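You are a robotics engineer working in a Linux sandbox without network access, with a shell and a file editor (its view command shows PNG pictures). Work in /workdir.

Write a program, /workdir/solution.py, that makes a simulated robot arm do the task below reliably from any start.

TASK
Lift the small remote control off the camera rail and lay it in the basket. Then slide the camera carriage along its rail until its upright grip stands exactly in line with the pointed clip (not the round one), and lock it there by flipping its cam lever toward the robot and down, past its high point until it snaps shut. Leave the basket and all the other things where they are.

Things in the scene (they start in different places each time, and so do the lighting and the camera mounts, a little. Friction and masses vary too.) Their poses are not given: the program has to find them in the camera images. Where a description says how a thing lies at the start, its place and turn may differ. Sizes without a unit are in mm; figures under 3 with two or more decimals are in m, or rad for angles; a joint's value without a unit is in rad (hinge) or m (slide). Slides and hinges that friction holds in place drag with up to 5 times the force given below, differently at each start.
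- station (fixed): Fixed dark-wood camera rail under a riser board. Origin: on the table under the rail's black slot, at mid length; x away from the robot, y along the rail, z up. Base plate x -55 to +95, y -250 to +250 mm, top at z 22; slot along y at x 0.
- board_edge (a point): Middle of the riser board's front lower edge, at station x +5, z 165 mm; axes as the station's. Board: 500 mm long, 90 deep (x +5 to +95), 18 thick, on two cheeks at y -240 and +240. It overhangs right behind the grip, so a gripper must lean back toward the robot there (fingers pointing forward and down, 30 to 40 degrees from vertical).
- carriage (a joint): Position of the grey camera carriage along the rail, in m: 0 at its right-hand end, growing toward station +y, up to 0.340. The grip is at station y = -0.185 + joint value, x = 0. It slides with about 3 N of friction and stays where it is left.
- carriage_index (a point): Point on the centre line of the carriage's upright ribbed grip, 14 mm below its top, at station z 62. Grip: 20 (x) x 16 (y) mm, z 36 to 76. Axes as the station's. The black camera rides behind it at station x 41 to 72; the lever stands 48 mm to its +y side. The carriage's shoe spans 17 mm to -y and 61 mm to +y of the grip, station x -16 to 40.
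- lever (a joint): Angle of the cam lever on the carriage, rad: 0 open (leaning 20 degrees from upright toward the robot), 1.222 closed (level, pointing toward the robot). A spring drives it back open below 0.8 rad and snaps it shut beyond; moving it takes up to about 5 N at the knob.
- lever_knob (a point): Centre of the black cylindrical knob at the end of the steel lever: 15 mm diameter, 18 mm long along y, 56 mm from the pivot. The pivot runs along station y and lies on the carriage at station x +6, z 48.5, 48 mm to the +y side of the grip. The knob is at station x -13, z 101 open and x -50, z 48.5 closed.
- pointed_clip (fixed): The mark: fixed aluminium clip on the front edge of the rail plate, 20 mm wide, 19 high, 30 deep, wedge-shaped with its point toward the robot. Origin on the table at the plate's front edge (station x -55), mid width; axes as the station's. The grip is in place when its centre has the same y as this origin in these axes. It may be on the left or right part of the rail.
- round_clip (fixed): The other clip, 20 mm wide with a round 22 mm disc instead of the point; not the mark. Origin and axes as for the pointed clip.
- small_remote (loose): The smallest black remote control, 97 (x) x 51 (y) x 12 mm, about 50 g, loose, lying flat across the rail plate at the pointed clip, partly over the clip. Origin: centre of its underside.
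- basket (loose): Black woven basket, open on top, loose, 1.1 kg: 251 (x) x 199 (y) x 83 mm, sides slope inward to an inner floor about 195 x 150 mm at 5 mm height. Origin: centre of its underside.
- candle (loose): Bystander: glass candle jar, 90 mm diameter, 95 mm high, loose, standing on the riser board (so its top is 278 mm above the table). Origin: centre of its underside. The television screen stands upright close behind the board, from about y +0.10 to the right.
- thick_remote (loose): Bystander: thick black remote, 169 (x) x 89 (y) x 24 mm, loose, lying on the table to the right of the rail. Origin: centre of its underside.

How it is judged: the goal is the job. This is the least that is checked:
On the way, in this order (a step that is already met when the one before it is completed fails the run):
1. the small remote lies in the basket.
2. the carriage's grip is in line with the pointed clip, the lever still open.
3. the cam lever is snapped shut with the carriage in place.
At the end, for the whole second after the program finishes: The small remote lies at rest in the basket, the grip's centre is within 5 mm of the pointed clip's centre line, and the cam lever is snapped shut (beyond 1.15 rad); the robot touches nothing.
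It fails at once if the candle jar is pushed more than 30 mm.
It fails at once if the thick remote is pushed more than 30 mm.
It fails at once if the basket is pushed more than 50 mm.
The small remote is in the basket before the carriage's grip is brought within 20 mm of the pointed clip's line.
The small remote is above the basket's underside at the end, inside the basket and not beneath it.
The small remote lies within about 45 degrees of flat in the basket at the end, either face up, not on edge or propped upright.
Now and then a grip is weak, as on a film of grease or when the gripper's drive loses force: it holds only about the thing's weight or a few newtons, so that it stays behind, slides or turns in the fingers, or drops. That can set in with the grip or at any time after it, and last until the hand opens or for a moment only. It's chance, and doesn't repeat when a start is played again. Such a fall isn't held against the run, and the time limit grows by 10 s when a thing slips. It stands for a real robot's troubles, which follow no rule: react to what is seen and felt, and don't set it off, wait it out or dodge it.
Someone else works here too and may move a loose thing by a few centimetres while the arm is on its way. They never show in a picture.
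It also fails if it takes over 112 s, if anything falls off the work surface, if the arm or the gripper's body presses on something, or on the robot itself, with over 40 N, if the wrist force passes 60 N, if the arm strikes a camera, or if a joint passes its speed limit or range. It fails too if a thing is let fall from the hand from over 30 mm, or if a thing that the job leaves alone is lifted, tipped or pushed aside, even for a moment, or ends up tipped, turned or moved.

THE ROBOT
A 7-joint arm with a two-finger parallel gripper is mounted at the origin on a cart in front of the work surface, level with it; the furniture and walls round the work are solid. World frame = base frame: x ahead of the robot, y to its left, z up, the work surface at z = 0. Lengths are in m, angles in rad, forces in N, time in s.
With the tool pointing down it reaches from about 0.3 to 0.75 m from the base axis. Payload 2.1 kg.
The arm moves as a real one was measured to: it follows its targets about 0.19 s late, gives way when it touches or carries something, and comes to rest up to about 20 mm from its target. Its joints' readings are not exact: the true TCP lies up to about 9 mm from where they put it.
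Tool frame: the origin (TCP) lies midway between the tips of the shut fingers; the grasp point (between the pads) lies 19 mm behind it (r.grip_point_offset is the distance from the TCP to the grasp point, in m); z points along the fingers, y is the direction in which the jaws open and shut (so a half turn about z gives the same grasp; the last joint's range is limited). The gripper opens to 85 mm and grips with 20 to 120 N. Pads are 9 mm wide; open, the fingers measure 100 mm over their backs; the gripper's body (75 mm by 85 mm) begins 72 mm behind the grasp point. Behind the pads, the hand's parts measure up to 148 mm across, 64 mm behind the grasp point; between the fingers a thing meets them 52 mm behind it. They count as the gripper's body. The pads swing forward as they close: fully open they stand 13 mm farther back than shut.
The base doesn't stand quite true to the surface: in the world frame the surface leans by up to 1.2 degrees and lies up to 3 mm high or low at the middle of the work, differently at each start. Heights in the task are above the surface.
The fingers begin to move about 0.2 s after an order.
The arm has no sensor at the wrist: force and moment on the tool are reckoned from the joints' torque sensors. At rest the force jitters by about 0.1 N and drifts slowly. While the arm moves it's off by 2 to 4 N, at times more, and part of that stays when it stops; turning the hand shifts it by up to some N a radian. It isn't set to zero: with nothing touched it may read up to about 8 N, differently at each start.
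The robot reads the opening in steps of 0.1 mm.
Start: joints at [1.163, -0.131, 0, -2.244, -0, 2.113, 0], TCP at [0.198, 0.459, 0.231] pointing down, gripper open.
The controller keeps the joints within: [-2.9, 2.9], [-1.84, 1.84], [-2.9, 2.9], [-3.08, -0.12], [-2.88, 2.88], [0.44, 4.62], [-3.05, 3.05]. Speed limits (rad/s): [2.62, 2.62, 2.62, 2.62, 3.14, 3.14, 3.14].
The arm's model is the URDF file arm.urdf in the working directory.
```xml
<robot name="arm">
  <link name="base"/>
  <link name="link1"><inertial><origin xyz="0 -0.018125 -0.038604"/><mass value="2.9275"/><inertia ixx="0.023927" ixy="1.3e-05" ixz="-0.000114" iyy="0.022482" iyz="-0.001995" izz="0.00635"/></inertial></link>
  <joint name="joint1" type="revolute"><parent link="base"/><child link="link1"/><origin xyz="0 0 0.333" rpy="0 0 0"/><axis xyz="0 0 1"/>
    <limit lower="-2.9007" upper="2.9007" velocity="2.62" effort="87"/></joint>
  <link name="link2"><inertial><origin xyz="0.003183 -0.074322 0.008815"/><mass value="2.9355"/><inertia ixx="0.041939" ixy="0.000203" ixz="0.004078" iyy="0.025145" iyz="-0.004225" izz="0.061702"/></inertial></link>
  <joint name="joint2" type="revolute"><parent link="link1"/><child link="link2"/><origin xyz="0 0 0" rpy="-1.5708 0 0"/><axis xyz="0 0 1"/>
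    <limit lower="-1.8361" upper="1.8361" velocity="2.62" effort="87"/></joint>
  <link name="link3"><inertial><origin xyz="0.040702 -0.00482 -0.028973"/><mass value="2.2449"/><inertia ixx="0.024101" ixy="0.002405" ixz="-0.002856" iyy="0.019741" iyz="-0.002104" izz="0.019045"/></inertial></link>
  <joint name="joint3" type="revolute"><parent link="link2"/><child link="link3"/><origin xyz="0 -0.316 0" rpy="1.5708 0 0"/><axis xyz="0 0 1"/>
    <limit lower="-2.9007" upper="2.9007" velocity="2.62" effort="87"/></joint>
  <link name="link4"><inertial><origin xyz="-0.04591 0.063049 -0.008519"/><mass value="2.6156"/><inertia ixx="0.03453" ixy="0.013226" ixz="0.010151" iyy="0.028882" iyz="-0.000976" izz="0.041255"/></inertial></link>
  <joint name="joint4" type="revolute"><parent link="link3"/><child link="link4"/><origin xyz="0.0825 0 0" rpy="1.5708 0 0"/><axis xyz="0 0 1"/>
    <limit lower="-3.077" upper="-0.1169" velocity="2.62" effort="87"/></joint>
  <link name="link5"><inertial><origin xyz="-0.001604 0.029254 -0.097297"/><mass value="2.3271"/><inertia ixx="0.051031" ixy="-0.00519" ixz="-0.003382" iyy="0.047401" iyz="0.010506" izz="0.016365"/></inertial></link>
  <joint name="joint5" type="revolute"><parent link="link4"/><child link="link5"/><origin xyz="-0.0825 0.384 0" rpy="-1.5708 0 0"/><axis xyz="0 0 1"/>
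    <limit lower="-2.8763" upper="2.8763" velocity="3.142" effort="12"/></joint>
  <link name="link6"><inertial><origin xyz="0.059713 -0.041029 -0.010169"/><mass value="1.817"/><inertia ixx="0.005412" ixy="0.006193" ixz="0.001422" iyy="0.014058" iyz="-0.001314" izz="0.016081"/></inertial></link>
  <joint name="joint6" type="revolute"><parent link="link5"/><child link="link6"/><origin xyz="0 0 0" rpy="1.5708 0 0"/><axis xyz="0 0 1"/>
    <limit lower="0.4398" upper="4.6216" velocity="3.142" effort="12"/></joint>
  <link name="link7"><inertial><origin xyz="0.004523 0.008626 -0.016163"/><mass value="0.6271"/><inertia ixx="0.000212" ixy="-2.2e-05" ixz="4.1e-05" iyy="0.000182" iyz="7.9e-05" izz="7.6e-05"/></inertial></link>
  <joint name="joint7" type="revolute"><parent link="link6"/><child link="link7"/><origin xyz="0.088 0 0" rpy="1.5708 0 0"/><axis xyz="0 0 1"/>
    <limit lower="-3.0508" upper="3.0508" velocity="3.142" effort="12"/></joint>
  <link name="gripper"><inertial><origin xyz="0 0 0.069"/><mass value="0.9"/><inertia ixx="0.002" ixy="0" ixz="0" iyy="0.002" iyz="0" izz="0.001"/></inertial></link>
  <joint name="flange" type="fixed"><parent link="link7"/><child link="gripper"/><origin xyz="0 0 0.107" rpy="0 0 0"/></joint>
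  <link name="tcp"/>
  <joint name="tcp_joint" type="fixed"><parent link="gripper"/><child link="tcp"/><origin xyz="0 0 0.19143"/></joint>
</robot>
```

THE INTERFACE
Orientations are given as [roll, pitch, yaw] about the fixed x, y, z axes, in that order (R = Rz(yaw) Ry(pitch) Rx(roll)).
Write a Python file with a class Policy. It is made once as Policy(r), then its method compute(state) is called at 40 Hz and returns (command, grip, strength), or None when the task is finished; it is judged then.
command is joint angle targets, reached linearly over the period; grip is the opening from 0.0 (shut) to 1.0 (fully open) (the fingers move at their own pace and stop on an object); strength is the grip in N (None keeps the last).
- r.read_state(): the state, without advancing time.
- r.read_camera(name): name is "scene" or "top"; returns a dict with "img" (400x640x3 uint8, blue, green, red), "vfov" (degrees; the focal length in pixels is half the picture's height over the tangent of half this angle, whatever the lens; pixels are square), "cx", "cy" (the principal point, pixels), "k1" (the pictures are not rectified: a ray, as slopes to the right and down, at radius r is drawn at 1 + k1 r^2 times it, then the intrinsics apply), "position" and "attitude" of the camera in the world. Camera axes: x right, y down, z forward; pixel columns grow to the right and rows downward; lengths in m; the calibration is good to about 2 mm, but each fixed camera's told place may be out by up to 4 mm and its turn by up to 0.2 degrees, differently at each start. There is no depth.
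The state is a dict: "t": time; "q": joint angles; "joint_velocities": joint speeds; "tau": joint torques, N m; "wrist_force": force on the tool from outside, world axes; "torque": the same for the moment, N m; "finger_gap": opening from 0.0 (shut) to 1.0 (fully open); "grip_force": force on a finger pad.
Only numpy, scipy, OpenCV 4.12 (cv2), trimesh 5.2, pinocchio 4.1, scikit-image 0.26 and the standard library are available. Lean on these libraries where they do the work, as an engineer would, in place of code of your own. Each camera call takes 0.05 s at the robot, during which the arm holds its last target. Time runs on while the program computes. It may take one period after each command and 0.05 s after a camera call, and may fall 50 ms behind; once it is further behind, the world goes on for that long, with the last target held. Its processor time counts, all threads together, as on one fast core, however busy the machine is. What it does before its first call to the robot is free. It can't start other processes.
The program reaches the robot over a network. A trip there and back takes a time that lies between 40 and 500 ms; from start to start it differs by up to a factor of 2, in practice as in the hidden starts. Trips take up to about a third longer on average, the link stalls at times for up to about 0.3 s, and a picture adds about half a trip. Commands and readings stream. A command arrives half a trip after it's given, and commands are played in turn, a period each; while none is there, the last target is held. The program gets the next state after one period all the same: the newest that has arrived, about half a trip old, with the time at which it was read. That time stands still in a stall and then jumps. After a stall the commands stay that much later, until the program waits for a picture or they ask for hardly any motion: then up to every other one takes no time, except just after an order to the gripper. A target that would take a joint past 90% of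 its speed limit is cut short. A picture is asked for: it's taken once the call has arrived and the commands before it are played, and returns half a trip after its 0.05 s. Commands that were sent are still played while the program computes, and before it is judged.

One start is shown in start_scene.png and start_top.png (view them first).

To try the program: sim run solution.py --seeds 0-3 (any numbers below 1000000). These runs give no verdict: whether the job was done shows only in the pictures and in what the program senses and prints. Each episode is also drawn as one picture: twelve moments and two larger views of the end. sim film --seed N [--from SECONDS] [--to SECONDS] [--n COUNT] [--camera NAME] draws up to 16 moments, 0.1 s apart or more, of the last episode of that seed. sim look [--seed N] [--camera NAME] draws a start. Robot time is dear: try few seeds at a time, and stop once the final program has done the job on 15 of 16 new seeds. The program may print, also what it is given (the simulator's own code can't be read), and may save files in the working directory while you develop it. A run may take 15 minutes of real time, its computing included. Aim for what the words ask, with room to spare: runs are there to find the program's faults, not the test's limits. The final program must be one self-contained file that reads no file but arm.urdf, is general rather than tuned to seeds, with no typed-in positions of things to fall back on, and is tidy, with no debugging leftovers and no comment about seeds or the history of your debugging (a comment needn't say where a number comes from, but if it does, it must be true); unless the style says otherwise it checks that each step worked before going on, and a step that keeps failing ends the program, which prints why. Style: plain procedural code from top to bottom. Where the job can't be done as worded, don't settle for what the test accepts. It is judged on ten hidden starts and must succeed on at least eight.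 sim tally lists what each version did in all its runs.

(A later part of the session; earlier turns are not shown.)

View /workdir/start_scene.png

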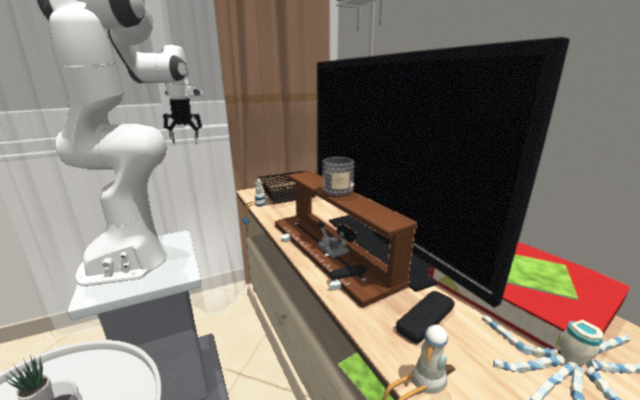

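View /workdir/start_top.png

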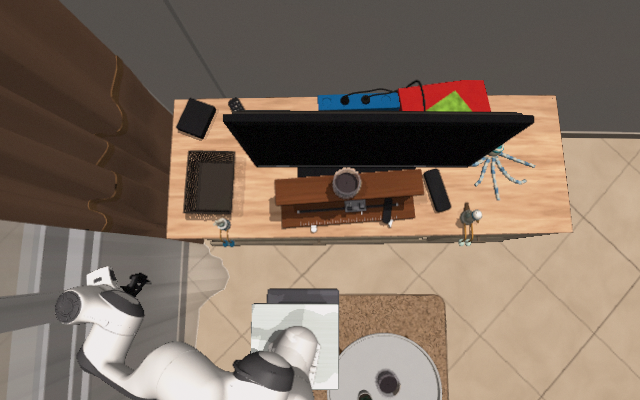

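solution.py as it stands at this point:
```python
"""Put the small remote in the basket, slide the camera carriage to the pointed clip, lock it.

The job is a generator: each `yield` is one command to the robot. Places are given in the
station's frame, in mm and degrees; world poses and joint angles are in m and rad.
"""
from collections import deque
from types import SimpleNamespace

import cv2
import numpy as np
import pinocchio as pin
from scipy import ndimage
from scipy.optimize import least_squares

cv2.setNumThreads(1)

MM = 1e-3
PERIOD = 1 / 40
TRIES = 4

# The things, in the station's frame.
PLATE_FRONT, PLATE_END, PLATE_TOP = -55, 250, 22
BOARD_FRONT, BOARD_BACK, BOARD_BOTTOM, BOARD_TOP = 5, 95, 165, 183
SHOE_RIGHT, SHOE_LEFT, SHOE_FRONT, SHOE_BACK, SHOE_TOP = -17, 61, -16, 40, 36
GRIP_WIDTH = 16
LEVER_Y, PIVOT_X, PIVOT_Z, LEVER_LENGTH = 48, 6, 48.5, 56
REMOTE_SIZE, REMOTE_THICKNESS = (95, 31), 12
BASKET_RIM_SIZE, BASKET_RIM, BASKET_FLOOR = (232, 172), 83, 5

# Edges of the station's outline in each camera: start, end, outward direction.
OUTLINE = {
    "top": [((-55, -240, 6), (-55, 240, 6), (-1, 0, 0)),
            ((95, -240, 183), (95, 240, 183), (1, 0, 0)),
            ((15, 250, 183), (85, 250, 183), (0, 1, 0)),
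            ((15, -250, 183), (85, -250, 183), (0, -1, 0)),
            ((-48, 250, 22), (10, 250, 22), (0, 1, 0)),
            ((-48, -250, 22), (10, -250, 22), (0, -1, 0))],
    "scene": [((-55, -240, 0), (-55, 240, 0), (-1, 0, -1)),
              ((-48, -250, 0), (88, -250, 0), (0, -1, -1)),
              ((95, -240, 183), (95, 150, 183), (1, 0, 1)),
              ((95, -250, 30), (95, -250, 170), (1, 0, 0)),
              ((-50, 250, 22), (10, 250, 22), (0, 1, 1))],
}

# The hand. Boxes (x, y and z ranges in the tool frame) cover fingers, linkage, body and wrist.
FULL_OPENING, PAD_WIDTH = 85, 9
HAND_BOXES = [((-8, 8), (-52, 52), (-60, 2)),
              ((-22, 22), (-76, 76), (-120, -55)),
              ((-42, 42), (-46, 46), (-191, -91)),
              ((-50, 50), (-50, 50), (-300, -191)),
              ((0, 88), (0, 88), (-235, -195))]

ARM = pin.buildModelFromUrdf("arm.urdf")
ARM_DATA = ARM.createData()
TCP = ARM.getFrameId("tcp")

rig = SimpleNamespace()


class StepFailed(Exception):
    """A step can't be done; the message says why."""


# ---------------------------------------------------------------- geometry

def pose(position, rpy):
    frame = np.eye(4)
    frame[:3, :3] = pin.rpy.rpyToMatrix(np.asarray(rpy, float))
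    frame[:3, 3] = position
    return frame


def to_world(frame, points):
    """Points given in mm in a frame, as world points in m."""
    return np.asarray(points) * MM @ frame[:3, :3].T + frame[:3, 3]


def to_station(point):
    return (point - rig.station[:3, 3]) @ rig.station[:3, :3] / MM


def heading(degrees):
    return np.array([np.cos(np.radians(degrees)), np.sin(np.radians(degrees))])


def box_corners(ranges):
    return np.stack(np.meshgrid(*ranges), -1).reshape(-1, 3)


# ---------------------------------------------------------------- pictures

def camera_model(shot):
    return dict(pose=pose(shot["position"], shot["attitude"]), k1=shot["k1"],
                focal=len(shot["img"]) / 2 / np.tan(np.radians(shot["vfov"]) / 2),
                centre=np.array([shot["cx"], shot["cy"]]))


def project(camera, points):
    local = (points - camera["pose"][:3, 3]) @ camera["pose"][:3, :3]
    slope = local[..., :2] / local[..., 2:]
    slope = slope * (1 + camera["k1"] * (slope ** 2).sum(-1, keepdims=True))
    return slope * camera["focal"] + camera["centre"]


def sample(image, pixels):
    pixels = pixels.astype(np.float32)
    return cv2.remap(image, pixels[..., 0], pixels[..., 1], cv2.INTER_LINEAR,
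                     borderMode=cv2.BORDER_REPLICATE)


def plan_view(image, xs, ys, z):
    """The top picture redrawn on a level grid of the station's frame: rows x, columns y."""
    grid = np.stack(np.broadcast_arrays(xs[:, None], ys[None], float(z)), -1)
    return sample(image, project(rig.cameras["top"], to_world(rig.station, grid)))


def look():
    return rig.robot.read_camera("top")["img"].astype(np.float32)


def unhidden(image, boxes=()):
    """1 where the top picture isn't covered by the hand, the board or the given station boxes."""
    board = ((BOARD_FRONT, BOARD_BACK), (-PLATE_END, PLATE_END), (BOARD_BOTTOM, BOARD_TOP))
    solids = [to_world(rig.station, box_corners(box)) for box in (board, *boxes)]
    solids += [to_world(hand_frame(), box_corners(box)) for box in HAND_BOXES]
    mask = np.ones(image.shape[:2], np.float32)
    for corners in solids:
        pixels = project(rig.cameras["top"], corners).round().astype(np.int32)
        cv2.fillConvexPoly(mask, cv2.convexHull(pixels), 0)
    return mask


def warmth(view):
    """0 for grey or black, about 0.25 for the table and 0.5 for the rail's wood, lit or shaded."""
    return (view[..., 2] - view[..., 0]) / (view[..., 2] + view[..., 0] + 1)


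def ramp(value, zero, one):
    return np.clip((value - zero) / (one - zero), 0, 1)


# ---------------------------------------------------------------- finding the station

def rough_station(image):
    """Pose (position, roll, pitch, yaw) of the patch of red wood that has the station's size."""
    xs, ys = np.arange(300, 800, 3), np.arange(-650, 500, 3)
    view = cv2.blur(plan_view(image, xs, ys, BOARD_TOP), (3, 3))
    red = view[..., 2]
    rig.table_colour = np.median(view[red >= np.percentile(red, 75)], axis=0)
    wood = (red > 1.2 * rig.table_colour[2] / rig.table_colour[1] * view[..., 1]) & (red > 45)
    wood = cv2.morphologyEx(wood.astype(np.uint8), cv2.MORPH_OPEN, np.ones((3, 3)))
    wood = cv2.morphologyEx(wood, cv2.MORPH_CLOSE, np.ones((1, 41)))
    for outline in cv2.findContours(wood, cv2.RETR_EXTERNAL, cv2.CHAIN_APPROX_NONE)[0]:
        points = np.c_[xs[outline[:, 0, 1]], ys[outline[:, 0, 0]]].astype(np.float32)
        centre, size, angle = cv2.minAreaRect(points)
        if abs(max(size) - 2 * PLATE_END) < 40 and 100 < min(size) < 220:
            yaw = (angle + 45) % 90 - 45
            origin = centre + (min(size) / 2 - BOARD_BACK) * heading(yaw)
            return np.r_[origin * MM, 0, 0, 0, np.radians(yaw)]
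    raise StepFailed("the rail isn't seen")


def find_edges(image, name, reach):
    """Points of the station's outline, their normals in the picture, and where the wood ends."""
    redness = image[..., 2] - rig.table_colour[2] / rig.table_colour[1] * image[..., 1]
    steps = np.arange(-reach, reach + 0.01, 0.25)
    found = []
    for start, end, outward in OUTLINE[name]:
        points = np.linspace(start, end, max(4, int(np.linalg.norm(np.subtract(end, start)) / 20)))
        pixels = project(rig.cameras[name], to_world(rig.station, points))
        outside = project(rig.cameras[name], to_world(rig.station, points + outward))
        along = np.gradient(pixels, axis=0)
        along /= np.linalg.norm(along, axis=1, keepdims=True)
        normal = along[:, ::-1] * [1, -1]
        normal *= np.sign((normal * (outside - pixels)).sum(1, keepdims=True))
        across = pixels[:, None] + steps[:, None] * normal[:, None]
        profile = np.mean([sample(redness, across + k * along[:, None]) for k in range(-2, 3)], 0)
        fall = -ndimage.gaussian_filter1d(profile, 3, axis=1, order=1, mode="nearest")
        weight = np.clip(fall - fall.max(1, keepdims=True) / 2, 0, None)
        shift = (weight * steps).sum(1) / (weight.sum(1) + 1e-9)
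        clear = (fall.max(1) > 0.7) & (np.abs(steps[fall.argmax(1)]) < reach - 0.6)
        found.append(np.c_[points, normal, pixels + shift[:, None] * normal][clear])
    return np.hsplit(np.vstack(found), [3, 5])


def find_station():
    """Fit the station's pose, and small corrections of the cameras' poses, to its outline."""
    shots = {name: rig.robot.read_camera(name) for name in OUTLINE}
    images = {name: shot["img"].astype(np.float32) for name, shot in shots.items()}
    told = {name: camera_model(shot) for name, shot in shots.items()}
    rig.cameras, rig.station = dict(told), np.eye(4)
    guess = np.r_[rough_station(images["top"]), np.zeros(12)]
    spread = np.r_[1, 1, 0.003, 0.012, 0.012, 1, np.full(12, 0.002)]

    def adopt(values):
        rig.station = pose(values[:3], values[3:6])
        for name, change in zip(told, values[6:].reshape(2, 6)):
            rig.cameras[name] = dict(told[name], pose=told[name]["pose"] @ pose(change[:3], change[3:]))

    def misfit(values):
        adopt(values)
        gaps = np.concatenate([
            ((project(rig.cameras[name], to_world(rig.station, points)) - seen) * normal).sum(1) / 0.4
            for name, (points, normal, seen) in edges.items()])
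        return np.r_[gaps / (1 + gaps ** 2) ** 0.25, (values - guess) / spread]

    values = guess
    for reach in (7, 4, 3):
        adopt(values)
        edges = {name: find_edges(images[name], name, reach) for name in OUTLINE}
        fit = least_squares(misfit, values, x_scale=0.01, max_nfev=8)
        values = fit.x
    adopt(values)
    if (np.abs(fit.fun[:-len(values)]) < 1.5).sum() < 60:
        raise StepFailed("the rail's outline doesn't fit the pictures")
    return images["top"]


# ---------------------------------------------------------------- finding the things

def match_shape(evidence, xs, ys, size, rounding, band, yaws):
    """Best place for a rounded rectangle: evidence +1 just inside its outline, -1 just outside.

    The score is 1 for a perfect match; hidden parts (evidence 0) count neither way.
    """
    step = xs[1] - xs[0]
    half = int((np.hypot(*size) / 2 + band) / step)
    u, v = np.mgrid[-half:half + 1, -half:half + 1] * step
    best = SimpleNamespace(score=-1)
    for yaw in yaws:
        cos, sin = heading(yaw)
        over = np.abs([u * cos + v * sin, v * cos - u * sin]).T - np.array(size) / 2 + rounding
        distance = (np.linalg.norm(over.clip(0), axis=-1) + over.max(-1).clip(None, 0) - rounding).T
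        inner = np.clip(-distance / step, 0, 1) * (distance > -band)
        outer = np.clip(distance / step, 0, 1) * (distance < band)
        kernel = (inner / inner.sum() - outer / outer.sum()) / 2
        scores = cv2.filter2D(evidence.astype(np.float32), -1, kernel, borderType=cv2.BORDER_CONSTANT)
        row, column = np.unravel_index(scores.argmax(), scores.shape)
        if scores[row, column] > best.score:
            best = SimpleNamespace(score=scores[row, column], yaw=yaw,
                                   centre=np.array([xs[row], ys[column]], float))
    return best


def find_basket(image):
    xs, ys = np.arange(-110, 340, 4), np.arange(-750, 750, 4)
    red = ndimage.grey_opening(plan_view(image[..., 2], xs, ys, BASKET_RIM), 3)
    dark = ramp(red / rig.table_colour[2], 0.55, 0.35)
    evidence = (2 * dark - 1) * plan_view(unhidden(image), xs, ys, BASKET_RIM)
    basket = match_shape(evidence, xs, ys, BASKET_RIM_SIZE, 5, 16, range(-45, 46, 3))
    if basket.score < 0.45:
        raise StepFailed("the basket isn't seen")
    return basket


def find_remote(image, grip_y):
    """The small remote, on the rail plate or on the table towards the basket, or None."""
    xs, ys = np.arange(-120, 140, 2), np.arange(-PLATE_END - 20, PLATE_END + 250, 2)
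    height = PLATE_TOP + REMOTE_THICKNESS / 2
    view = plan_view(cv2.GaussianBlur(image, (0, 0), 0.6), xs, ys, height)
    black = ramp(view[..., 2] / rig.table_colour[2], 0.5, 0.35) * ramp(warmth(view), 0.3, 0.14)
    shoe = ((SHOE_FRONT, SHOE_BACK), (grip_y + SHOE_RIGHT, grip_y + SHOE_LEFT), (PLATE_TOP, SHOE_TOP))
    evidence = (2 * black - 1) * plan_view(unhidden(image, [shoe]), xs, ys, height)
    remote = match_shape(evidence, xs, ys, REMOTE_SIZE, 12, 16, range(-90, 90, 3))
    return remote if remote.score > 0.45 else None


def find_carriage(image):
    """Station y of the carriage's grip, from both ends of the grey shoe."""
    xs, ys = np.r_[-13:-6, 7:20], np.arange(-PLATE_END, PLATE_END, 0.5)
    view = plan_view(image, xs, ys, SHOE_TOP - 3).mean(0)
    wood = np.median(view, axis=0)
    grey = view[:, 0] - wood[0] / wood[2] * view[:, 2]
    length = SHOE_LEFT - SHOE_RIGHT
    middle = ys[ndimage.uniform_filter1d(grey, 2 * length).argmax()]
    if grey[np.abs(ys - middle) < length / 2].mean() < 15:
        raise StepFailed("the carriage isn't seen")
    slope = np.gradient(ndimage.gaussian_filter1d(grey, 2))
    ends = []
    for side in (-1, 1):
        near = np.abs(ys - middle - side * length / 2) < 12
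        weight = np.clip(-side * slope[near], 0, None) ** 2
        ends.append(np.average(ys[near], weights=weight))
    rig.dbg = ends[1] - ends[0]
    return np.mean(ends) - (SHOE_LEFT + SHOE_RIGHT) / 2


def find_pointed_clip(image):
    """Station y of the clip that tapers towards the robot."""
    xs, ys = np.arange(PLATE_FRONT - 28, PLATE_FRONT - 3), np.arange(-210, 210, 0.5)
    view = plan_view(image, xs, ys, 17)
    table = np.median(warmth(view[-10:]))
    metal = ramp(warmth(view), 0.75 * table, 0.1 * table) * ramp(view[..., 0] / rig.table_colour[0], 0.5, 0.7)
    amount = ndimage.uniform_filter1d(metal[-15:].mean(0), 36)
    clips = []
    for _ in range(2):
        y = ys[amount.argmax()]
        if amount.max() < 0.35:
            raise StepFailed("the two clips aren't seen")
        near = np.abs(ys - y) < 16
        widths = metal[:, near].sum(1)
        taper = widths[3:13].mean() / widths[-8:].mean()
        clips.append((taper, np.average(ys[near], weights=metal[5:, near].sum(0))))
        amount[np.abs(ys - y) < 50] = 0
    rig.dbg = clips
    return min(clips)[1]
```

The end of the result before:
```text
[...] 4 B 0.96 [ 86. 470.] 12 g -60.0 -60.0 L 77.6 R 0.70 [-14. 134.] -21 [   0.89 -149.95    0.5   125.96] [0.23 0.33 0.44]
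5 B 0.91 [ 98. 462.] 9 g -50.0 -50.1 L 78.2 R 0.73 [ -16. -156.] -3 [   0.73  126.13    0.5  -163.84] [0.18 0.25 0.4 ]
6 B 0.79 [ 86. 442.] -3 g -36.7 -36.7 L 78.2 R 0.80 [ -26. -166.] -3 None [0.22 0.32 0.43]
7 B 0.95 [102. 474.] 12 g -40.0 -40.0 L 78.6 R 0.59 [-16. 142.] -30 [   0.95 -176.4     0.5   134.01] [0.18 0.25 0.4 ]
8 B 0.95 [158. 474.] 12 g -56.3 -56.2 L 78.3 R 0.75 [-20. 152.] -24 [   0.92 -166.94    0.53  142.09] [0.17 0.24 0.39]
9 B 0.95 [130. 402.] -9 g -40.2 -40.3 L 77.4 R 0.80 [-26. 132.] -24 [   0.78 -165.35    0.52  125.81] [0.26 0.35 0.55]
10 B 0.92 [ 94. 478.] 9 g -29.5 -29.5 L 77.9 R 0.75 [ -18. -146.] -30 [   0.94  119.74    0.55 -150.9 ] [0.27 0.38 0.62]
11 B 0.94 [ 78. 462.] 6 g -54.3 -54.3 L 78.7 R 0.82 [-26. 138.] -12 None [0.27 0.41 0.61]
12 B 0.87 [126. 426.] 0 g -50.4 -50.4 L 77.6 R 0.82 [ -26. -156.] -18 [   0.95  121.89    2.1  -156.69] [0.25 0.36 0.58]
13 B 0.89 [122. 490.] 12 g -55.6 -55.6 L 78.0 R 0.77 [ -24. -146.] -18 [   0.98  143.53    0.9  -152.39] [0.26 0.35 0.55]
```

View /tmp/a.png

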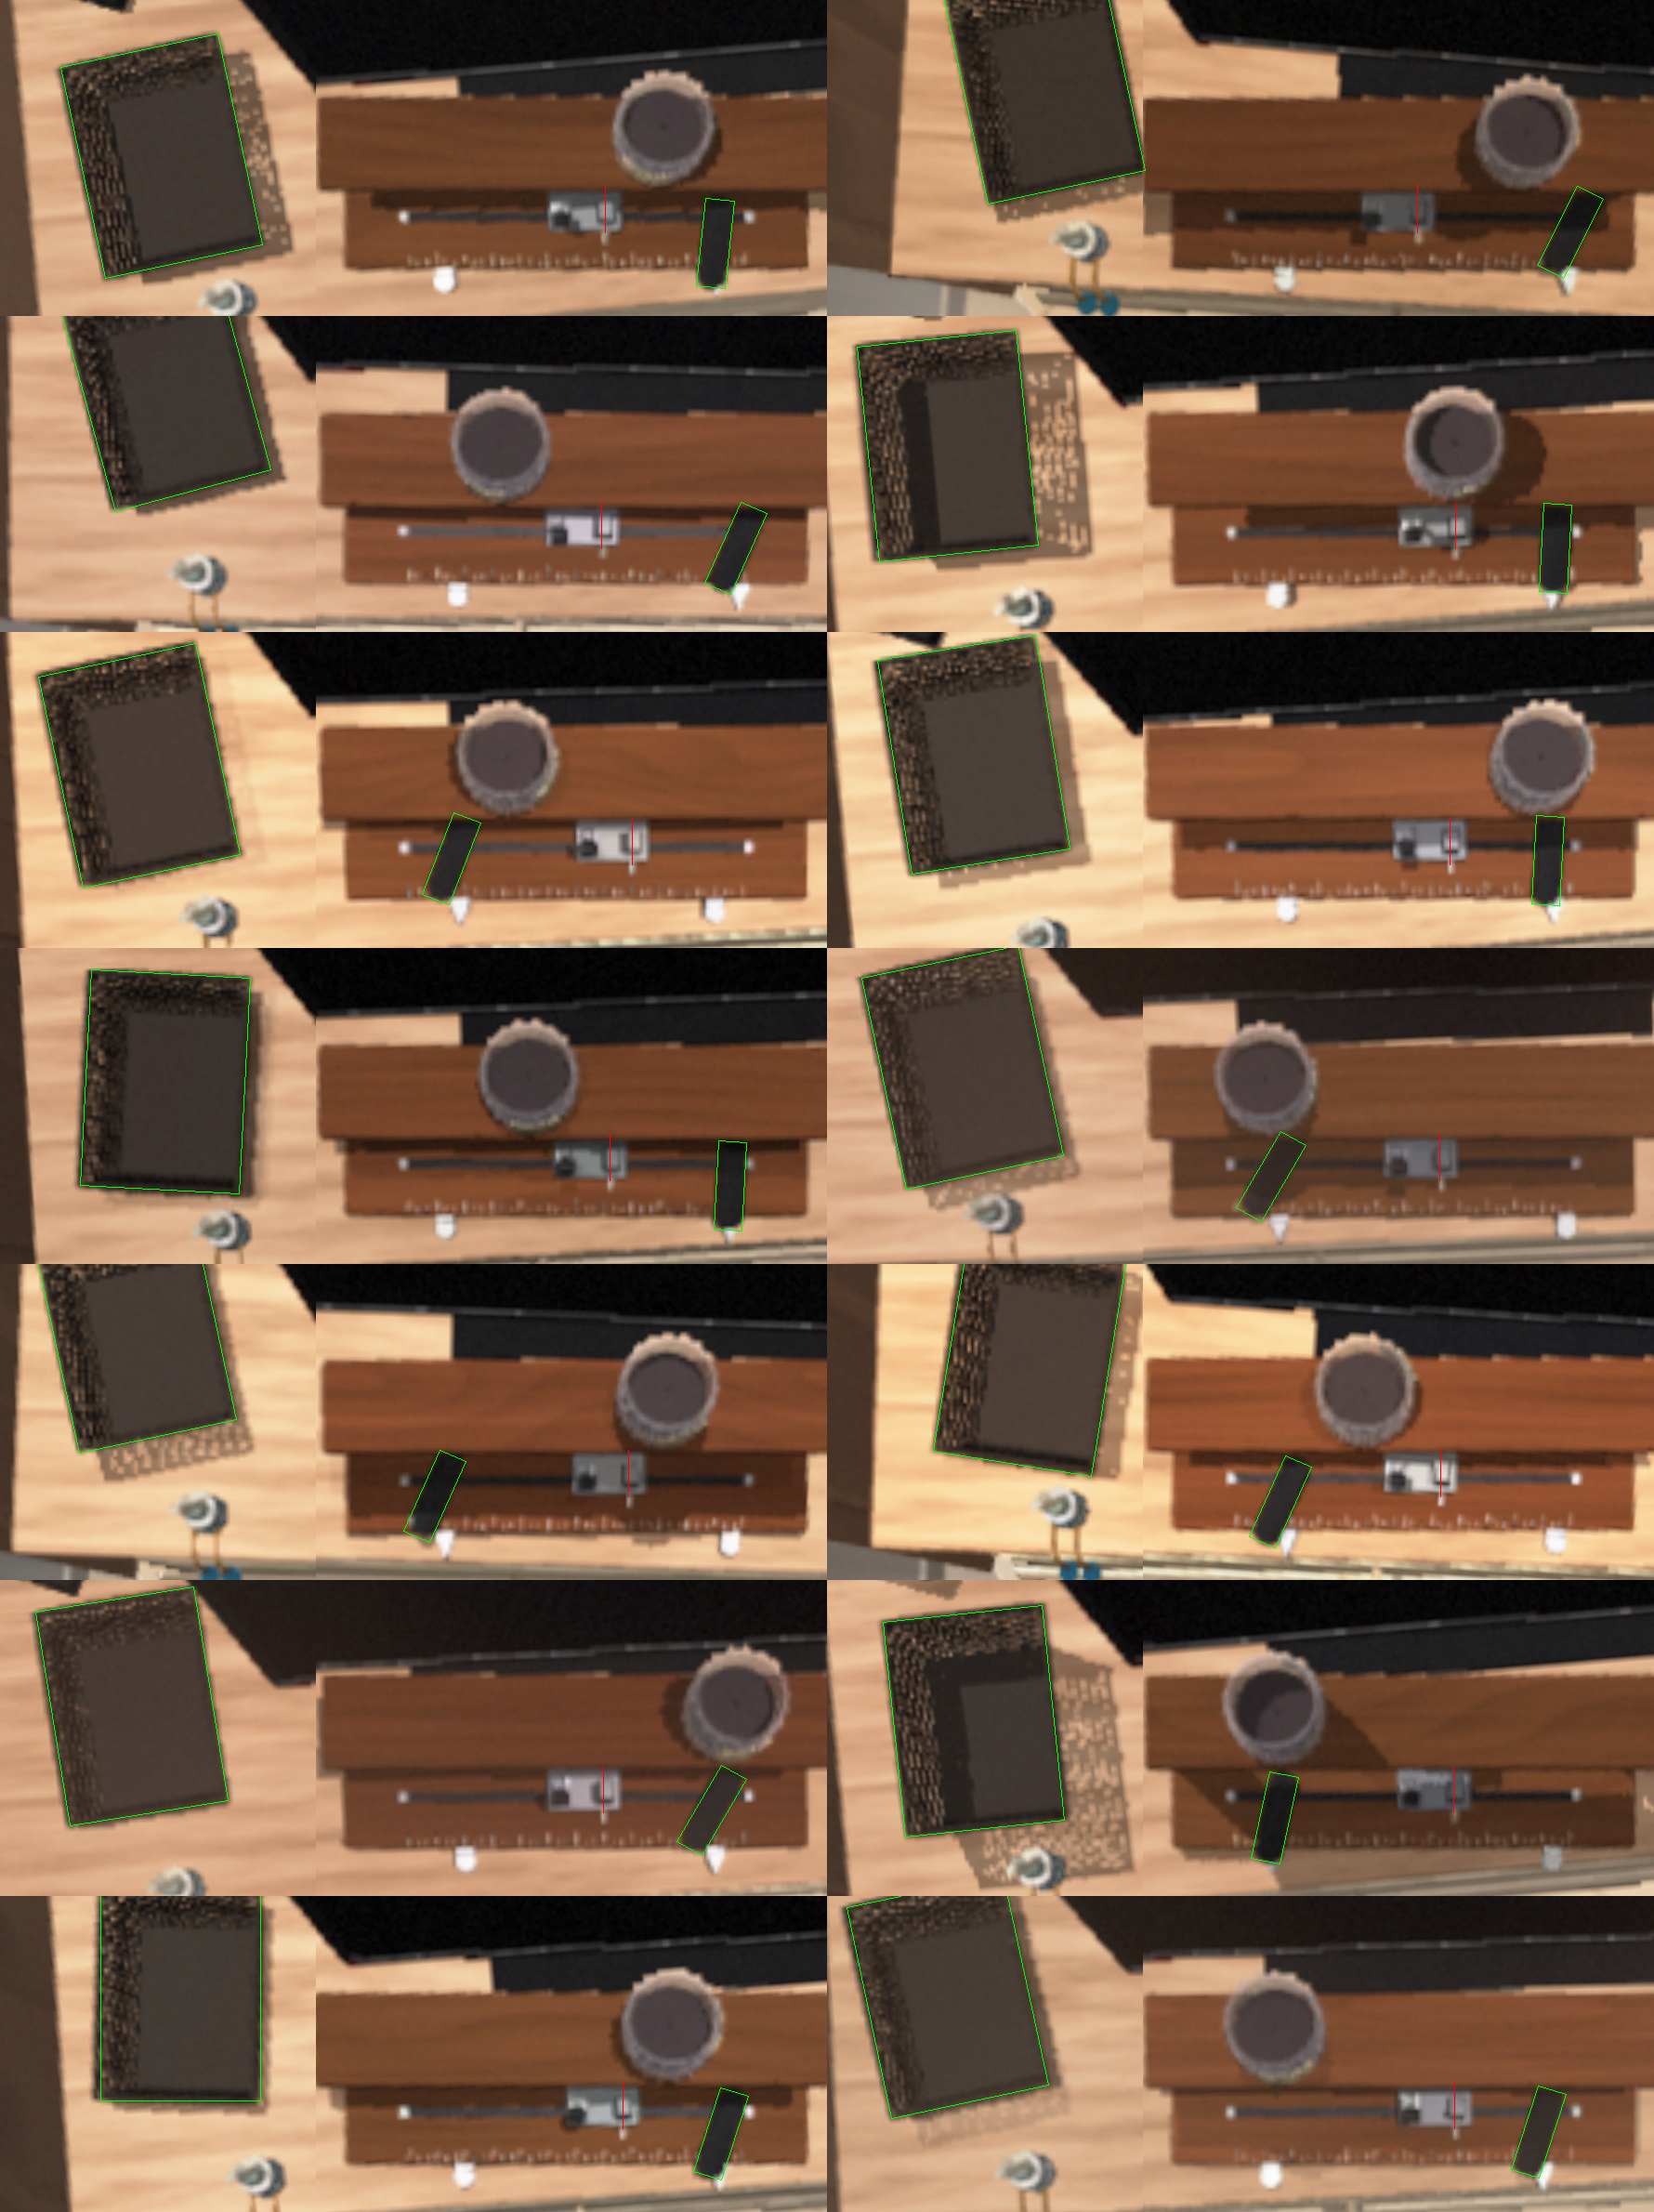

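```bash
cd /workdir; cat >> solution.py <<'E'


def remote_in_basket(image, basket):
    return True


def find_fingertips(image, near):
    """Station x and y of the shut grey fingertips, standing on the wood of the plate."""
    xs, ys = np.arange(-38, -5, 0.5), near[1] + np.arange(-24, 24, 0.5)
    view = plan_view(image, xs, ys, PLATE_TOP + 8)
    wood = np.median(plan_view(image, xs[-12:], ys, PLATE_TOP), axis=(0, 1))
    grey = view[..., 0] - wood[0] / wood[2] * view[..., 2]
    grey = ramp(grey, 0.15 * grey.max(), 0.75 * grey.max())
    y = np.average(ys, weights=grey.sum(0))
    along = grey[:, np.abs(ys - y) < 6].mean(1)
    return np.array([xs[along > along.max() / 2].max() - PAD_WIDTH / 2, y])


def lever_is_shut(image, grip_y):
    """Whether the black knob is seen where it lies when the lever is level."""
    spread = np.arange(-3, 4)
    knob = plan_view(image, PIVOT_X - LEVER_LENGTH + spread, grip_y + LEVER_Y + spread, PIVOT_Z + 4)
    colour = knob.mean((0, 1))
    return colour[2] < 0.45 * rig.table_colour[2] and warmth(colour) < 0.22


# ---------------------------------------------------------------- the arm

def forward(q):
    pin.framesForwardKinematics(ARM, ARM_DATA, q)
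    return ARM_DATA.oMf[TCP].homogeneous


def jacobian(q):
    return pin.computeFrameJacobian(ARM, ARM_DATA, q, TCP, pin.LOCAL_WORLD_ALIGNED)


POSTURE = np.array([0, 0, 1., 0, 1., 0, .3]); DRIFT = 0.03; WEIGHT = np.ones(7)
def inverse(goal, q):
    """Joint angles close to q that put the TCP at the goal, eased away from the joints' limits."""
    low, high = ARM.lowerPositionLimit, ARM.upperPositionLimit
    free = np.linalg.svd(jacobian(q))[2][-1]
    pull = -POSTURE * q + 0.02 / (q - low) ** 2 - 0.02 / (high - q) ** 2
    q = q + free * np.clip(DRIFT * free @ pull, -0.03, 0.03)
    for _ in range(20):
        now = forward(q)
        error = np.r_[goal[:3, 3] - now[:3, 3], 0.1 * pin.log3(goal[:3, :3] @ now[:3, :3].T)]
        if np.abs(error).max() < 2e-5:
            break
        room = np.clip(np.minimum(q - low, high - q) / 0.3, 0.05, 1) * WEIGHT
        rates = jacobian(q) * np.array([1, 1, 1, 0.1, 0.1, 0.1])[:, None] * room
        q = q + room * (rates.T @ np.linalg.solve(rates @ rates.T + 1e-6 * np.eye(6), error))
        q = np.clip(q, low + 0.02, high - 0.02)
    if np.abs(error).max() > 4 * MM:
        raise StepFailed("the hand can't reach that far in")
    return q


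def hand_frame():
    """The tool frame in the world, from the joints' readings and their measured error."""
    frame = forward(rig.state["q"])
    frame[:3, 3] += rig.reading_error
    return frame


def hand_point():
    return to_station(hand_frame()[:3, 3])


def gap():
    return rig.state["finger_gap"] * FULL_OPENING


def plan(places, speed):
    """Joint targets, one a period, along straight lines through places (x, y, z, lean, yaw).

    The fingers point down and forward by `lean`; the jaws stay level.
    """
    path, times = [rig.q], [0]
    for *point, lean, yaw in places:
        start = forward(path[-1])
        goal = rig.station @ pose(np.array(point) * MM, np.radians([180, -lean, yaw]))
        shift = goal[:3, 3] - rig.reading_error - start[:3, 3]
        turn = pin.log3(goal[:3, :3] @ start[:3, :3].T)
        count = 1 + int(max(np.linalg.norm(shift) / 0.005, np.linalg.norm(turn) / 0.02))
        for share in np.arange(1, count + 1) / count:
            between = pose(start[:3, 3] + share * shift, (0, 0, 0))
            between[:3, :3] = pin.exp3(share * turn) @ start[:3, :3]
            path.append(inverse(between, path[-1]))
            times.append(times[-1] + max(np.linalg.norm(shift) / count / (speed * MM),
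                                         np.abs(path[-1] - path[-2]).max() / JOINT_SPEED))
    ease = int(np.clip(speed / 20, 3, 10))
    clock = np.arange(-ease, times[-1] / PERIOD + ease + 1) * PERIOD
    targets = np.stack([np.interp(clock, times, joint) for joint in np.transpose(path)], 1)
    return ndimage.uniform_filter1d(targets, 2 * ease + 1, axis=0, mode="nearest")


def tracking_error():
    """From the TCP to the nearest point it was sent to a lag ago, in m."""
    errors = np.array(rig.trail)[:14] - forward(rig.state["q"])[:3, 3]
    return errors[np.linalg.norm(errors, axis=1).argmin()]


def command(axes=XYZ):
    """One period at the planned angles, plus a push that takes out the arm's sag along the axes."""
    rig.trail.append(forward(rig.q)[:3, 3])
    if not rig.stalled:
        directions = rig.station[:3, list(axes)]
        rig.push += STEERING_GAIN * PERIOD * directions @ (tracking_error() @ directions)
        rig.push = rig.push.clip(-MAX_PUSH, MAX_PUSH)
    rates = jacobian(rig.q)
    q = rig.q + rates.T @ np.linalg.solve(rates @ rates.T + 1e-4 * np.eye(6), np.r_[rig.push, 0, 0, 0])
    q = q.clip(ARM.lowerPositionLimit + 0.01, ARM.upperPositionLimit - 0.01)
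    read_at = rig.state["t"]
    rig.state = yield q, rig.opening / FULL_OPENING, GRIP_FORCE
    rig.stalled = rig.state["t"] == read_at


def wait(seconds, axes=()):
    for _ in range(round(seconds / PERIOD)):
        yield from command(axes)


def settle(tolerance, axes=XYZ, patience=2.0):
    """Wait until the hand is at rest within tolerance (mm) of the planned point."""
    history = deque(maxlen=6)
    for _ in range(round(patience / PERIOD)):
        yield from command(axes)
        if not rig.stalled:
            history.append((forward(rig.q) - forward(rig.state["q"]))[:3, 3] @ rig.station[:3, :3] / MM)
            if (len(history) == history.maxlen and np.abs(history[-1][list(axes)]).max() < tolerance
                    and np.ptp(history, axis=0).max() < tolerance / 3):
                return


def feel_along(places, speed, force, axes=XYZ, give_up=lambda: False):
    """Move through the places. On meeting the force (N), stop there and return the point."""
    targets = plan(places, speed)
    unloaded = rig.state["wrist_force"]
    for index in range(len(targets) + LAG_PERIODS):
        rig.q = targets[min(index, len(targets) - 1)]
        yield from command(axes)
        while rig.stalled and speed <= SLOW:
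            yield from command(axes)
        if np.linalg.norm(rig.state["wrist_force"] - unloaded) > force:
            contact = hand_point()
            here = forward(rig.state["q"])[:3, 3]
            played = targets[:index + 1][::-2]
            overshoot = np.argmin([np.linalg.norm(forward(q)[:3, 3] - here) for q in played])
            for rig.q in played[:overshoot + 1]:
                yield from command(())
            return contact
        if give_up():
            break
    return None


def move(places, speed=FAST, **options):
    """Move through places that should be free."""
    contact = yield from feel_along(places, speed, BUMP_FORCE, **options)
    if contact is not None:
        raise StepFailed(f"the hand bumped into something at station {contact.round()} mm")


def set_opening(opening):
    """Order the opening (mm) and wait until the fingers have stopped."""
    rig.opening = opening
    yield from wait(0.55)
    gaps = deque(maxlen=6)
    for _ in range(round(2 / PERIOD)):
        yield from command(())
        if not rig.stalled:
            gaps.append(gap())
            if len(gaps) == gaps.maxlen and np.ptp(gaps) < 0.3:
                return


# ---------------------------------------------------------------- the steps

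def lane(y, z=95):
    """A place in front of the rail, clear of the lever, from which the top camera sees the plate."""
    return -85, y, z, 17, 0


def way_to_lane(y):
    """From above the rail or the basket to the lane, over the things on the table."""
    if hand_point()[1] < PLATE_END:
        return [lane(y)]
    return [(-45, PLATE_END, 190, 17, 0), lane(y + 40, 140), lane(y)]


def measure_reading_error(y):
    """Touch the plate with shut fingers and look at them: where is the hand really?"""
    x, lean = -20, 33
    rig.opening = 0
    yield from move([(-50, y, 75, 27, 0), (x, y, PLATE_TOP + 20, lean, 0)], NEAR)
    yield from settle(2.5)
    contact = yield from feel_along([(x, y, PLATE_TOP - 18, lean, 0)], TOUCH, TOUCH_FORCE)
    if contact is None:
        raise StepFailed("the fingers didn't meet the rail plate")
    yield from wait(0.2)
    image = look()
    read = hand_point()
    error = np.r_[find_fingertips(image, read) - read[:2],
                  PLATE_TOP + PAD_WIDTH / 2 * np.sin(np.radians(lean)) - contact[2]]
    print("reading error", error.round(1), read.round(1))
    if np.linalg.norm(error) > 20:
        raise StepFailed("the fingers aren't seen where the joints put them")
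    rig.reading_error = rig.reading_error + rig.station[:3, :3] @ error * MM
    yield from move([(x - 8, y, PLATE_TOP + 25, lean, 0), (-55, y, 80, 25, 0)], NEAR)


def holding_remote():
    return 22 < gap() < 55


def pick_remote(remote):
    """Pinch the remote across its middle and lift it. Returns whether it is in the hand."""
    x, y = remote.centre
    yaw = np.clip(remote.yaw, -55, 55)
    on_plate = x > PLATE_FRONT and abs(y) < PLATE_END
    surface = PLATE_TOP if on_plate else 0
    back_x, back_y = remote.centre - 25 * heading(yaw)
    above = back_x, back_y, surface + 60, REMOTE_LEAN - 3, yaw
    yield from move([above, (x, y, surface + 22, REMOTE_LEAN, yaw)], NEAR)
    yield from settle(3)
    contact = yield from feel_along([(x, y, surface - 10, REMOTE_LEAN, yaw)], TOUCH, TOUCH_FORCE)
    height = surface - 10 if contact is None else contact[2]
    print("remote contact", contact)
    if height < surface + 5:
        # The pads swing down by about 5 mm as they close on the remote.
        yield from move([(x, y, height + 6, REMOTE_LEAN, yaw)], SLOW)
        yield from settle(1.5, patience=1)
        yield from set_opening(0)
        print("remote gap", gap(), hand_point())
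        if not holding_remote():
            yield from set_opening(REMOTE_OPENING)
    yield from move([(x, y, surface + 30, REMOTE_LEAN, yaw), above], 70)
    return holding_remote()


def carry_remote(basket):
    """Carry the remote along the plate, between lever and board, to above the basket."""
    y = hand_point()[1]
    places = [(-48, y, CARRY_HEIGHT, REMOTE_LEAN, 0), (-48, PLATE_END + 45, CARRY_HEIGHT, REMOTE_LEAN, 0)]
    if y > PLATE_END:
        places = [(*hand_point()[:2], CARRY_HEIGHT, REMOTE_LEAN, 0)]
    yield from move(places[:1], NEAR)
    yield from move([*places[1:], (*basket.centre, CARRY_HEIGHT + 20, REMOTE_LEAN, basket.yaw)], 200,
                    give_up=lambda: not holding_remote())
    return holding_remote()


def lay_remote_down():
    """Lower the remote onto the basket's floor, let go and rise again."""
    basket = find_basket(look())

    def inside(ahead, z):
        return *(basket.centre + ahead * heading(basket.yaw)), z, REMOTE_LEAN, basket.yaw

    yield from move([inside(0, 120), inside(0, 75)], NEAR)
    contact = yield from feel_along([inside(12, BASKET_FLOOR + 22)], SLOW, 12)
    if contact is None:
        contact = yield from feel_along([inside(12, BASKET_FLOOR - 15)], TOUCH, TOUCH_FORCE)
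    print("basket contact", contact, basket)
    if contact is None:
        raise StepFailed("the basket's floor wasn't felt")
    yield from set_opening(REMOTE_SIZE[1] + 20)
    yield from move([inside(8, 40), inside(0, 170)], NEAR)
    return basket


def clear_remote(remote, basket, grip_y):
    """Get the remote into the basket. Returns the station y of the pointed clip it lay on."""
    for _ in range(TRIES):
        rig.opening = REMOTE_OPENING
        yield from move([lane(remote.centre[1])])
        yield from settle(5)
        remote = find_remote(look(), grip_y)
        print(remote)
        if not (yield from pick_remote(remote)):
            continue
        yield from carry_remote(basket)
        yield from settle(5)
        basket = yield from lay_remote_down()
        mark = find_pointed_clip(look())
        print("clips", rig.dbg)
        yield from move(way_to_lane(grip_y))
        return mark


def slide_carriage(grip_y, mark):
    """Take the carriage by its grip, slide it to the mark, let go and draw back."""
    def at(y, back=0):
        return 2 - back * np.sin(np.radians(GRIP_LEAN)), y, 57 + back * np.cos(np.radians(GRIP_LEAN)), GRIP_LEAN, 0

    rig.opening = GRIP_WIDTH + 20
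    yield from move([at(grip_y - 1, 45)], NEAR)
    yield from settle(2)
    contact = yield from feel_along([at(grip_y - 1)], SLOW, 10)
    yield from settle(2, patience=1)
    yield from set_opening(0)
    print("grip", contact, gap(), hand_point())
    if contact is None and abs(gap() - GRIP_WIDTH) < 4:
        contact = yield from feel_along([at(mark)], 70, 35, axes=(1,), give_up=lambda: gap() > GRIP_WIDTH + 8)
        yield from settle(0.7, axes=(1,), patience=3)
        print("slid", contact, gap(), hand_point(), rig.push)
        look()
    yield from set_opening(GRIP_WIDTH + 20)
    y = hand_point()[1]
    yield from move([at(y, 45), lane(y)], NEAR)


def flip_lever(grip_y):
    """Hook the shut fingers behind the knob and sweep it round its pivot, past the snap point."""
    y = grip_y + LEVER_Y
    rig.opening = 0
    yield from move([(-55, y, 128, 25, 0), (-5, y, 128, 37, 0)], NEAR)
    yield from settle(2)
    yield from move([(11, y, 108, 40, 0)], SLOW)
    yield from settle(2)
    look()
    angles = np.radians(np.linspace(3, 72, 9))
    sweep = [(PIVOT_X - radius * np.sin(angle), y, PIVOT_Z + radius * np.cos(angle), lean, 0)
             for angle, radius, lean in zip(angles, np.linspace(50, 43, 9), np.linspace(40, 30, 9))]
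    contact = yield from feel_along(sweep, SLOW, 18)
    print("lever", contact, hand_point())
    yield from move([(-40, y, 90, 28, 0), lane(y - 70, 125)], NEAR)


def job():
    image = find_station()
    basket = find_basket(image)
    grip_y = find_carriage(image)
    remote = find_remote(image, grip_y)
    if remote is None:
        raise StepFailed("the small remote isn't seen")

    free_y = grip_y + (SHOE_RIGHT - 40 if remote.centre[1] > grip_y else SHOE_LEFT + 40)
    yield from move(way_to_lane(free_y)[:-1] + [(-55, free_y, 100, 25, 0)])
    yield from measure_reading_error(free_y)

    mark = yield from clear_remote(remote, basket, grip_y)

    for _ in range(TRIES):
        yield from settle(5)
        grip_y = find_carriage(look())
        print("carriage", grip_y, mark, rig.dbg)
        if abs(grip_y - mark) < 2:
            break
        yield from slide_carriage(grip_y, mark)

    yield from flip_lever(grip_y)
    yield from settle(5)
    image = look()
    print("end", lever_is_shut(image, grip_y), find_carriage(image) - mark)


class Policy:
    def __init__(self, r):
        rig.robot, rig.state, rig.stalled = r, r.read_state(), False
        rig.q, rig.opening = np.array(rig.state["q"]), FULL_OPENING
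        rig.push, rig.reading_error = np.zeros(3), np.zeros(3)
        rig.trail = deque([forward(rig.q)[:3, 3]] * 24, maxlen=24)
        self.steps = job()
        self.started = False

    def compute(self, state):
        try:
            order = self.steps.send(state if self.started else None)
        except StopIteration:
            return None
        except StepFailed as reason:
            print(f"Stopped: {reason}.")
            return None
        self.started = True
        return order
E
python3 - <<'E'
s=open('/workdir/solution.py').read()
s=s.replace('''ARM = pin.build''','''# Motion. Speeds in mm/s, forces in N.
FAST, NEAR, SLOW, TOUCH = 280, 130, 35, 15
JOINT_SPEED = 1.1
GRIP_FORCE, TOUCH_FORCE, BUMP_FORCE = 40, 6, 25
STEERING_GAIN, MAX_PUSH, LAG_PERIODS = 1.6, 0.03, 12
XYZ = (0, 1, 2)
REMOTE_LEAN, REMOTE_OPENING, CARRY_HEIGHT, GRIP_LEAN = 28, 64, 140, 34

ARM = pin.build''')
open('/workdir/solution.py','w').write(s)
E
cat > dev/mc.py <<'E'
import sys,os,time; os.chdir('/workdir'); sys.path.insert(0,'.')
import solution as s; from solution import *
np.set_printoptions(precision=2,suppress=True,linewidth=220)
def scene(k):
    g=np.random.default_rng(k); U=g.uniform
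    rig.station=pose([U(.47,.515),U(-.19,-.08),0],[0,0,np.radians(U(-5,5))]); rig.reading_error=g.normal(0,.004,3)
    rig.q=np.array([1.163,-.131,0,-2.244,0,2.113,0])
    gy=U(-62,-15); mark=U(120,145) if g.random()<.5 else U(-180,-145); x,y,w=U(-40,-10),mark+U(-20,20),U(-35,5)
    b=to_station(np.array([U(.57,.65),U(.29,.36),0]))[:2]; bw=U(-10,17); fy=gy+(-57 if mark>0 else 101); L=REMOTE_LEAN
    at=lambda y,k=0:(2-k*.56,y,57+k*.83,GRIP_LEAN,0); ly=mark+48
    bx,by=np.array([x,y])-25*heading(w); ab=(bx,by,82,L-3,w)
    an=np.radians(np.linspace(3,72,9))
    return [('in',[(-45,250,190,17,0),s.lane(fy+40,140),(-55,fy,100,25,0)],FAST),('cal',[(-50,fy,75,27,0),(-20,fy,24,33,0)],NEAR),('calup',[(-28,fy,47,33,0),(-55,fy,80,25,0)],NEAR),
     ('lane',[s.lane(y)],FAST),('pick',[ab,(x,y,20,L,w)],NEAR),('lift',[ab,(-48,by,140,L,0)],NEAR),('carry',[(-48,295,140,L,0),(*b,160,L,bw)],200),('down',[(*b,8,L,bw)],NEAR),('up',[(*b,170,L,bw)],NEAR),
     ('back',[(-45,250,190,17,0),s.lane(gy+40,140),s.lane(gy)],FAST),('grip',[at(gy,45),at(gy)],NEAR),('slide',[at(mark)],70),('out',[at(mark,45),s.lane(mark)],NEAR),
     ('over',[(-55,ly,128,25,0),(-5,ly,128,37,0),(11,ly,108,40,0)],NEAR),('sweep',[(6-r*np.sin(a),ly,48.5+r*np.cos(a),l,0) for a,r,l in zip(an,np.linspace(50,43,9),np.linspace(40,30,9))],SLOW),('end',[(-40,ly,90,28,0),s.lane(ly-70,125)],NEAR)]
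def run(N,verbose=False):
    R=[];F=[];Q=[]
    for k in range(N):
        row=[]
        try:
            for name,pl,v in scene(k):
                p=plan(pl,v); rig.q=p[-1]; Q.append(p[::3])
                row.append([len(p)/40,np.abs(np.diff(p,axis=0)).sum(0).max(),np.minimum(p-ARM.lowerPositionLimit,ARM.upperPositionLimit-p).min(),min(np.linalg.svd(jacobian(q))[1][-1] for q in p[::6])])
            R.append(row)
        except StepFailed: F.append((k,name))
    R=np.array(R);Q=np.vstack(Q)
    print('fail',F,'time',R[:,:,0].sum(1).mean().round(1),R[:,:,0].sum(1).max().round(1),'trav',R[:,:,1].sum(1).mean().round(1),'marg',R[:,:,2].min().round(2),'sv',R[:,:,3].min(1).mean().round(3),Q.min(0),Q.max(0),flush=True)
    if verbose:
        for i,(n,_,_) in enumerate(scene(0)): print(n,R[:,i].mean(0),R[:,i,:2].max(0),R[:,i,2:].min(0))
if __name__=='__main__':
  for P,D,W in [([0,0,1,0,1,0,.3],.03,[1]*7),([0,0,0,0,0,0,0],.03,[1]*7),([0,0,.3,0,1,0,0],.03,[1]*7),([0,0,1,0,0,0,1],.03,[1]*7),([0,0,1,0,1,0,1],.01,[1]*7),([0,0,0,0,0,0,1],.03,[1]*7)]:
    s.POSTURE,s.DRIFT,s.WEIGHT=np.array(P),D,np.array(W); print(P,D,W); run(40,P[-1]==.3)
E
time OMP_NUM_THREADS=1 python3 dev/mc.py
```

```text
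[0, 0, 1, 0, 1, 0, 0.3] 0.03 [1, 1, 1, 1, 1, 1, 1]
fail [] time 32.7 36.4 trav 18.6 marg 0.04 sv 0.016 [-2.37 -1.17 -2.84 -3.04 -1.83  2.11 -2.74] [ 2.34  0.72  2.64 -1.77  2.76  4.44  1.7 ]
in [3.48 1.63 0.19 0.05] [4.15 2.15] [0.05 0.03]
cal [1.52 1.18 0.26 0.03] [2.27 1.91] [0.04 0.01]
calup [1.23 0.89 0.28 0.04] [1.93 1.72] [0.05 0.01]
lane [1.72 1.12 0.14 0.03] [2.08 1.68] [0.05 0.01]
pick [2.01 1.65 0.25 0.03] [2.9 2.3] [0.04 0.  ]
lift [2.02 1.69 0.24 0.04] [2.9  2.51] [0.04 0.01]
carry [3.41 2.08 0.11 0.04] [4.67 3.61] [0.04 0.01]
down [1.5  0.55 0.79 0.13] [1.5  0.83] [0.26 0.07]
up [1.58 0.49 0.77 0.13] [1.57 0.72] [0.26 0.07]
back [2.75 1.71 0.21 0.09] [3.12 2.39] [0.1  0.06]
grip [1.93 1.61 0.25 0.04] [2.27 2.03] [0.09 0.02]
slide [2.42 0.5  0.38 0.09] [3.1  0.84] [0.19 0.06]
out [1.9  1.3  0.35 0.05] [3.08 2.48] [0.12 0.01]
over [1.62 1.02 0.34 0.08] [2.02 1.51] [0.09 0.02]
sweep [2.15 0.26 0.36 0.09] [2.15 0.44] [0.08 0.02]
end [1.47 0.95 0.33 0.07] [3.12 2.47] [0.08 0.  ]
[0, 0, 0, 0, 0, 0, 0] 0.03 [1, 1, 1, 1, 1, 1, 1]
fail [(21, 'end'), (33, 'lane'), (34, 'lane')] time 32.5 35.2 trav 16.6 marg 0.02 sv 0.011 [-2.61 -0.69 -2.88 -3.05 -2.54  2.11 -2.78] [ 2.88  0.74  2.88 -1.8   2.86  3.97  2.53]
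[0, 0, 0.3, 0, 1, 0, 0] 0.03 [1, 1, 1, 1, 1, 1, 1]
fail [] time 33.5 37.4 trav 19.4 marg 0.02 sv 0.012 [-2.44 -1.1  -2.88 -3.06 -1.94  2.11 -2.74] [ 2.44  0.73  2.79 -1.74  2.86  4.36  2.06]
[0, 0, 1, 0, 0, 0, 1] 0.03 [1, 1, 1, 1, 1, 1, 1]
fail [] time 32.6 35.7 trav 18.1 marg 0.02 sv 0.015 [-2.37 -1.54 -2.88 -3.05 -1.94  1.73 -2.81] [ 2.33  0.76  2.6  -1.78  2.86  4.16  2.05]
[0, 0, 1, 0, 1, 0, 1] 0.01 [1, 1, 1, 1, 1, 1, 1]
fail [(37, 'out')] time 32.9 35.9 trav 18.4 marg 0.02 sv 0.014 [-2.43 -0.91 -2.88 -3.05 -2.07  2.11 -2.76] [ 2.58  1.53  2.75 -1.48  2.86  4.5   2.1 ]
[0, 0, 0, 0, 0, 0, 1] 0.03 [1, 1, 1, 1, 1, 1, 1]
fail [(0, 'calup'), (2, 'out'), (4, 'end'), (5, 'out'), (6, 'out'), (7, 'lane'), (11, 'out'), (21, 'out'), (22, 'lane'), (24, 'end'), (26, 'out'), (29, 'end'), (30, 'out'), (31, 'out'), (33, 'lane')] time 31.5 34.8 trav 16.0 marg 0.02 sv 0.018 [-1.46 -0.82 -2.88 -3.03 -2.67  2.11 -2.76] [ 2.88  0.74  1.62 -1.8   2.85  3.92  2.69]

real	1m42.976s
user	1m42.367s
sys	0m0.402s
```

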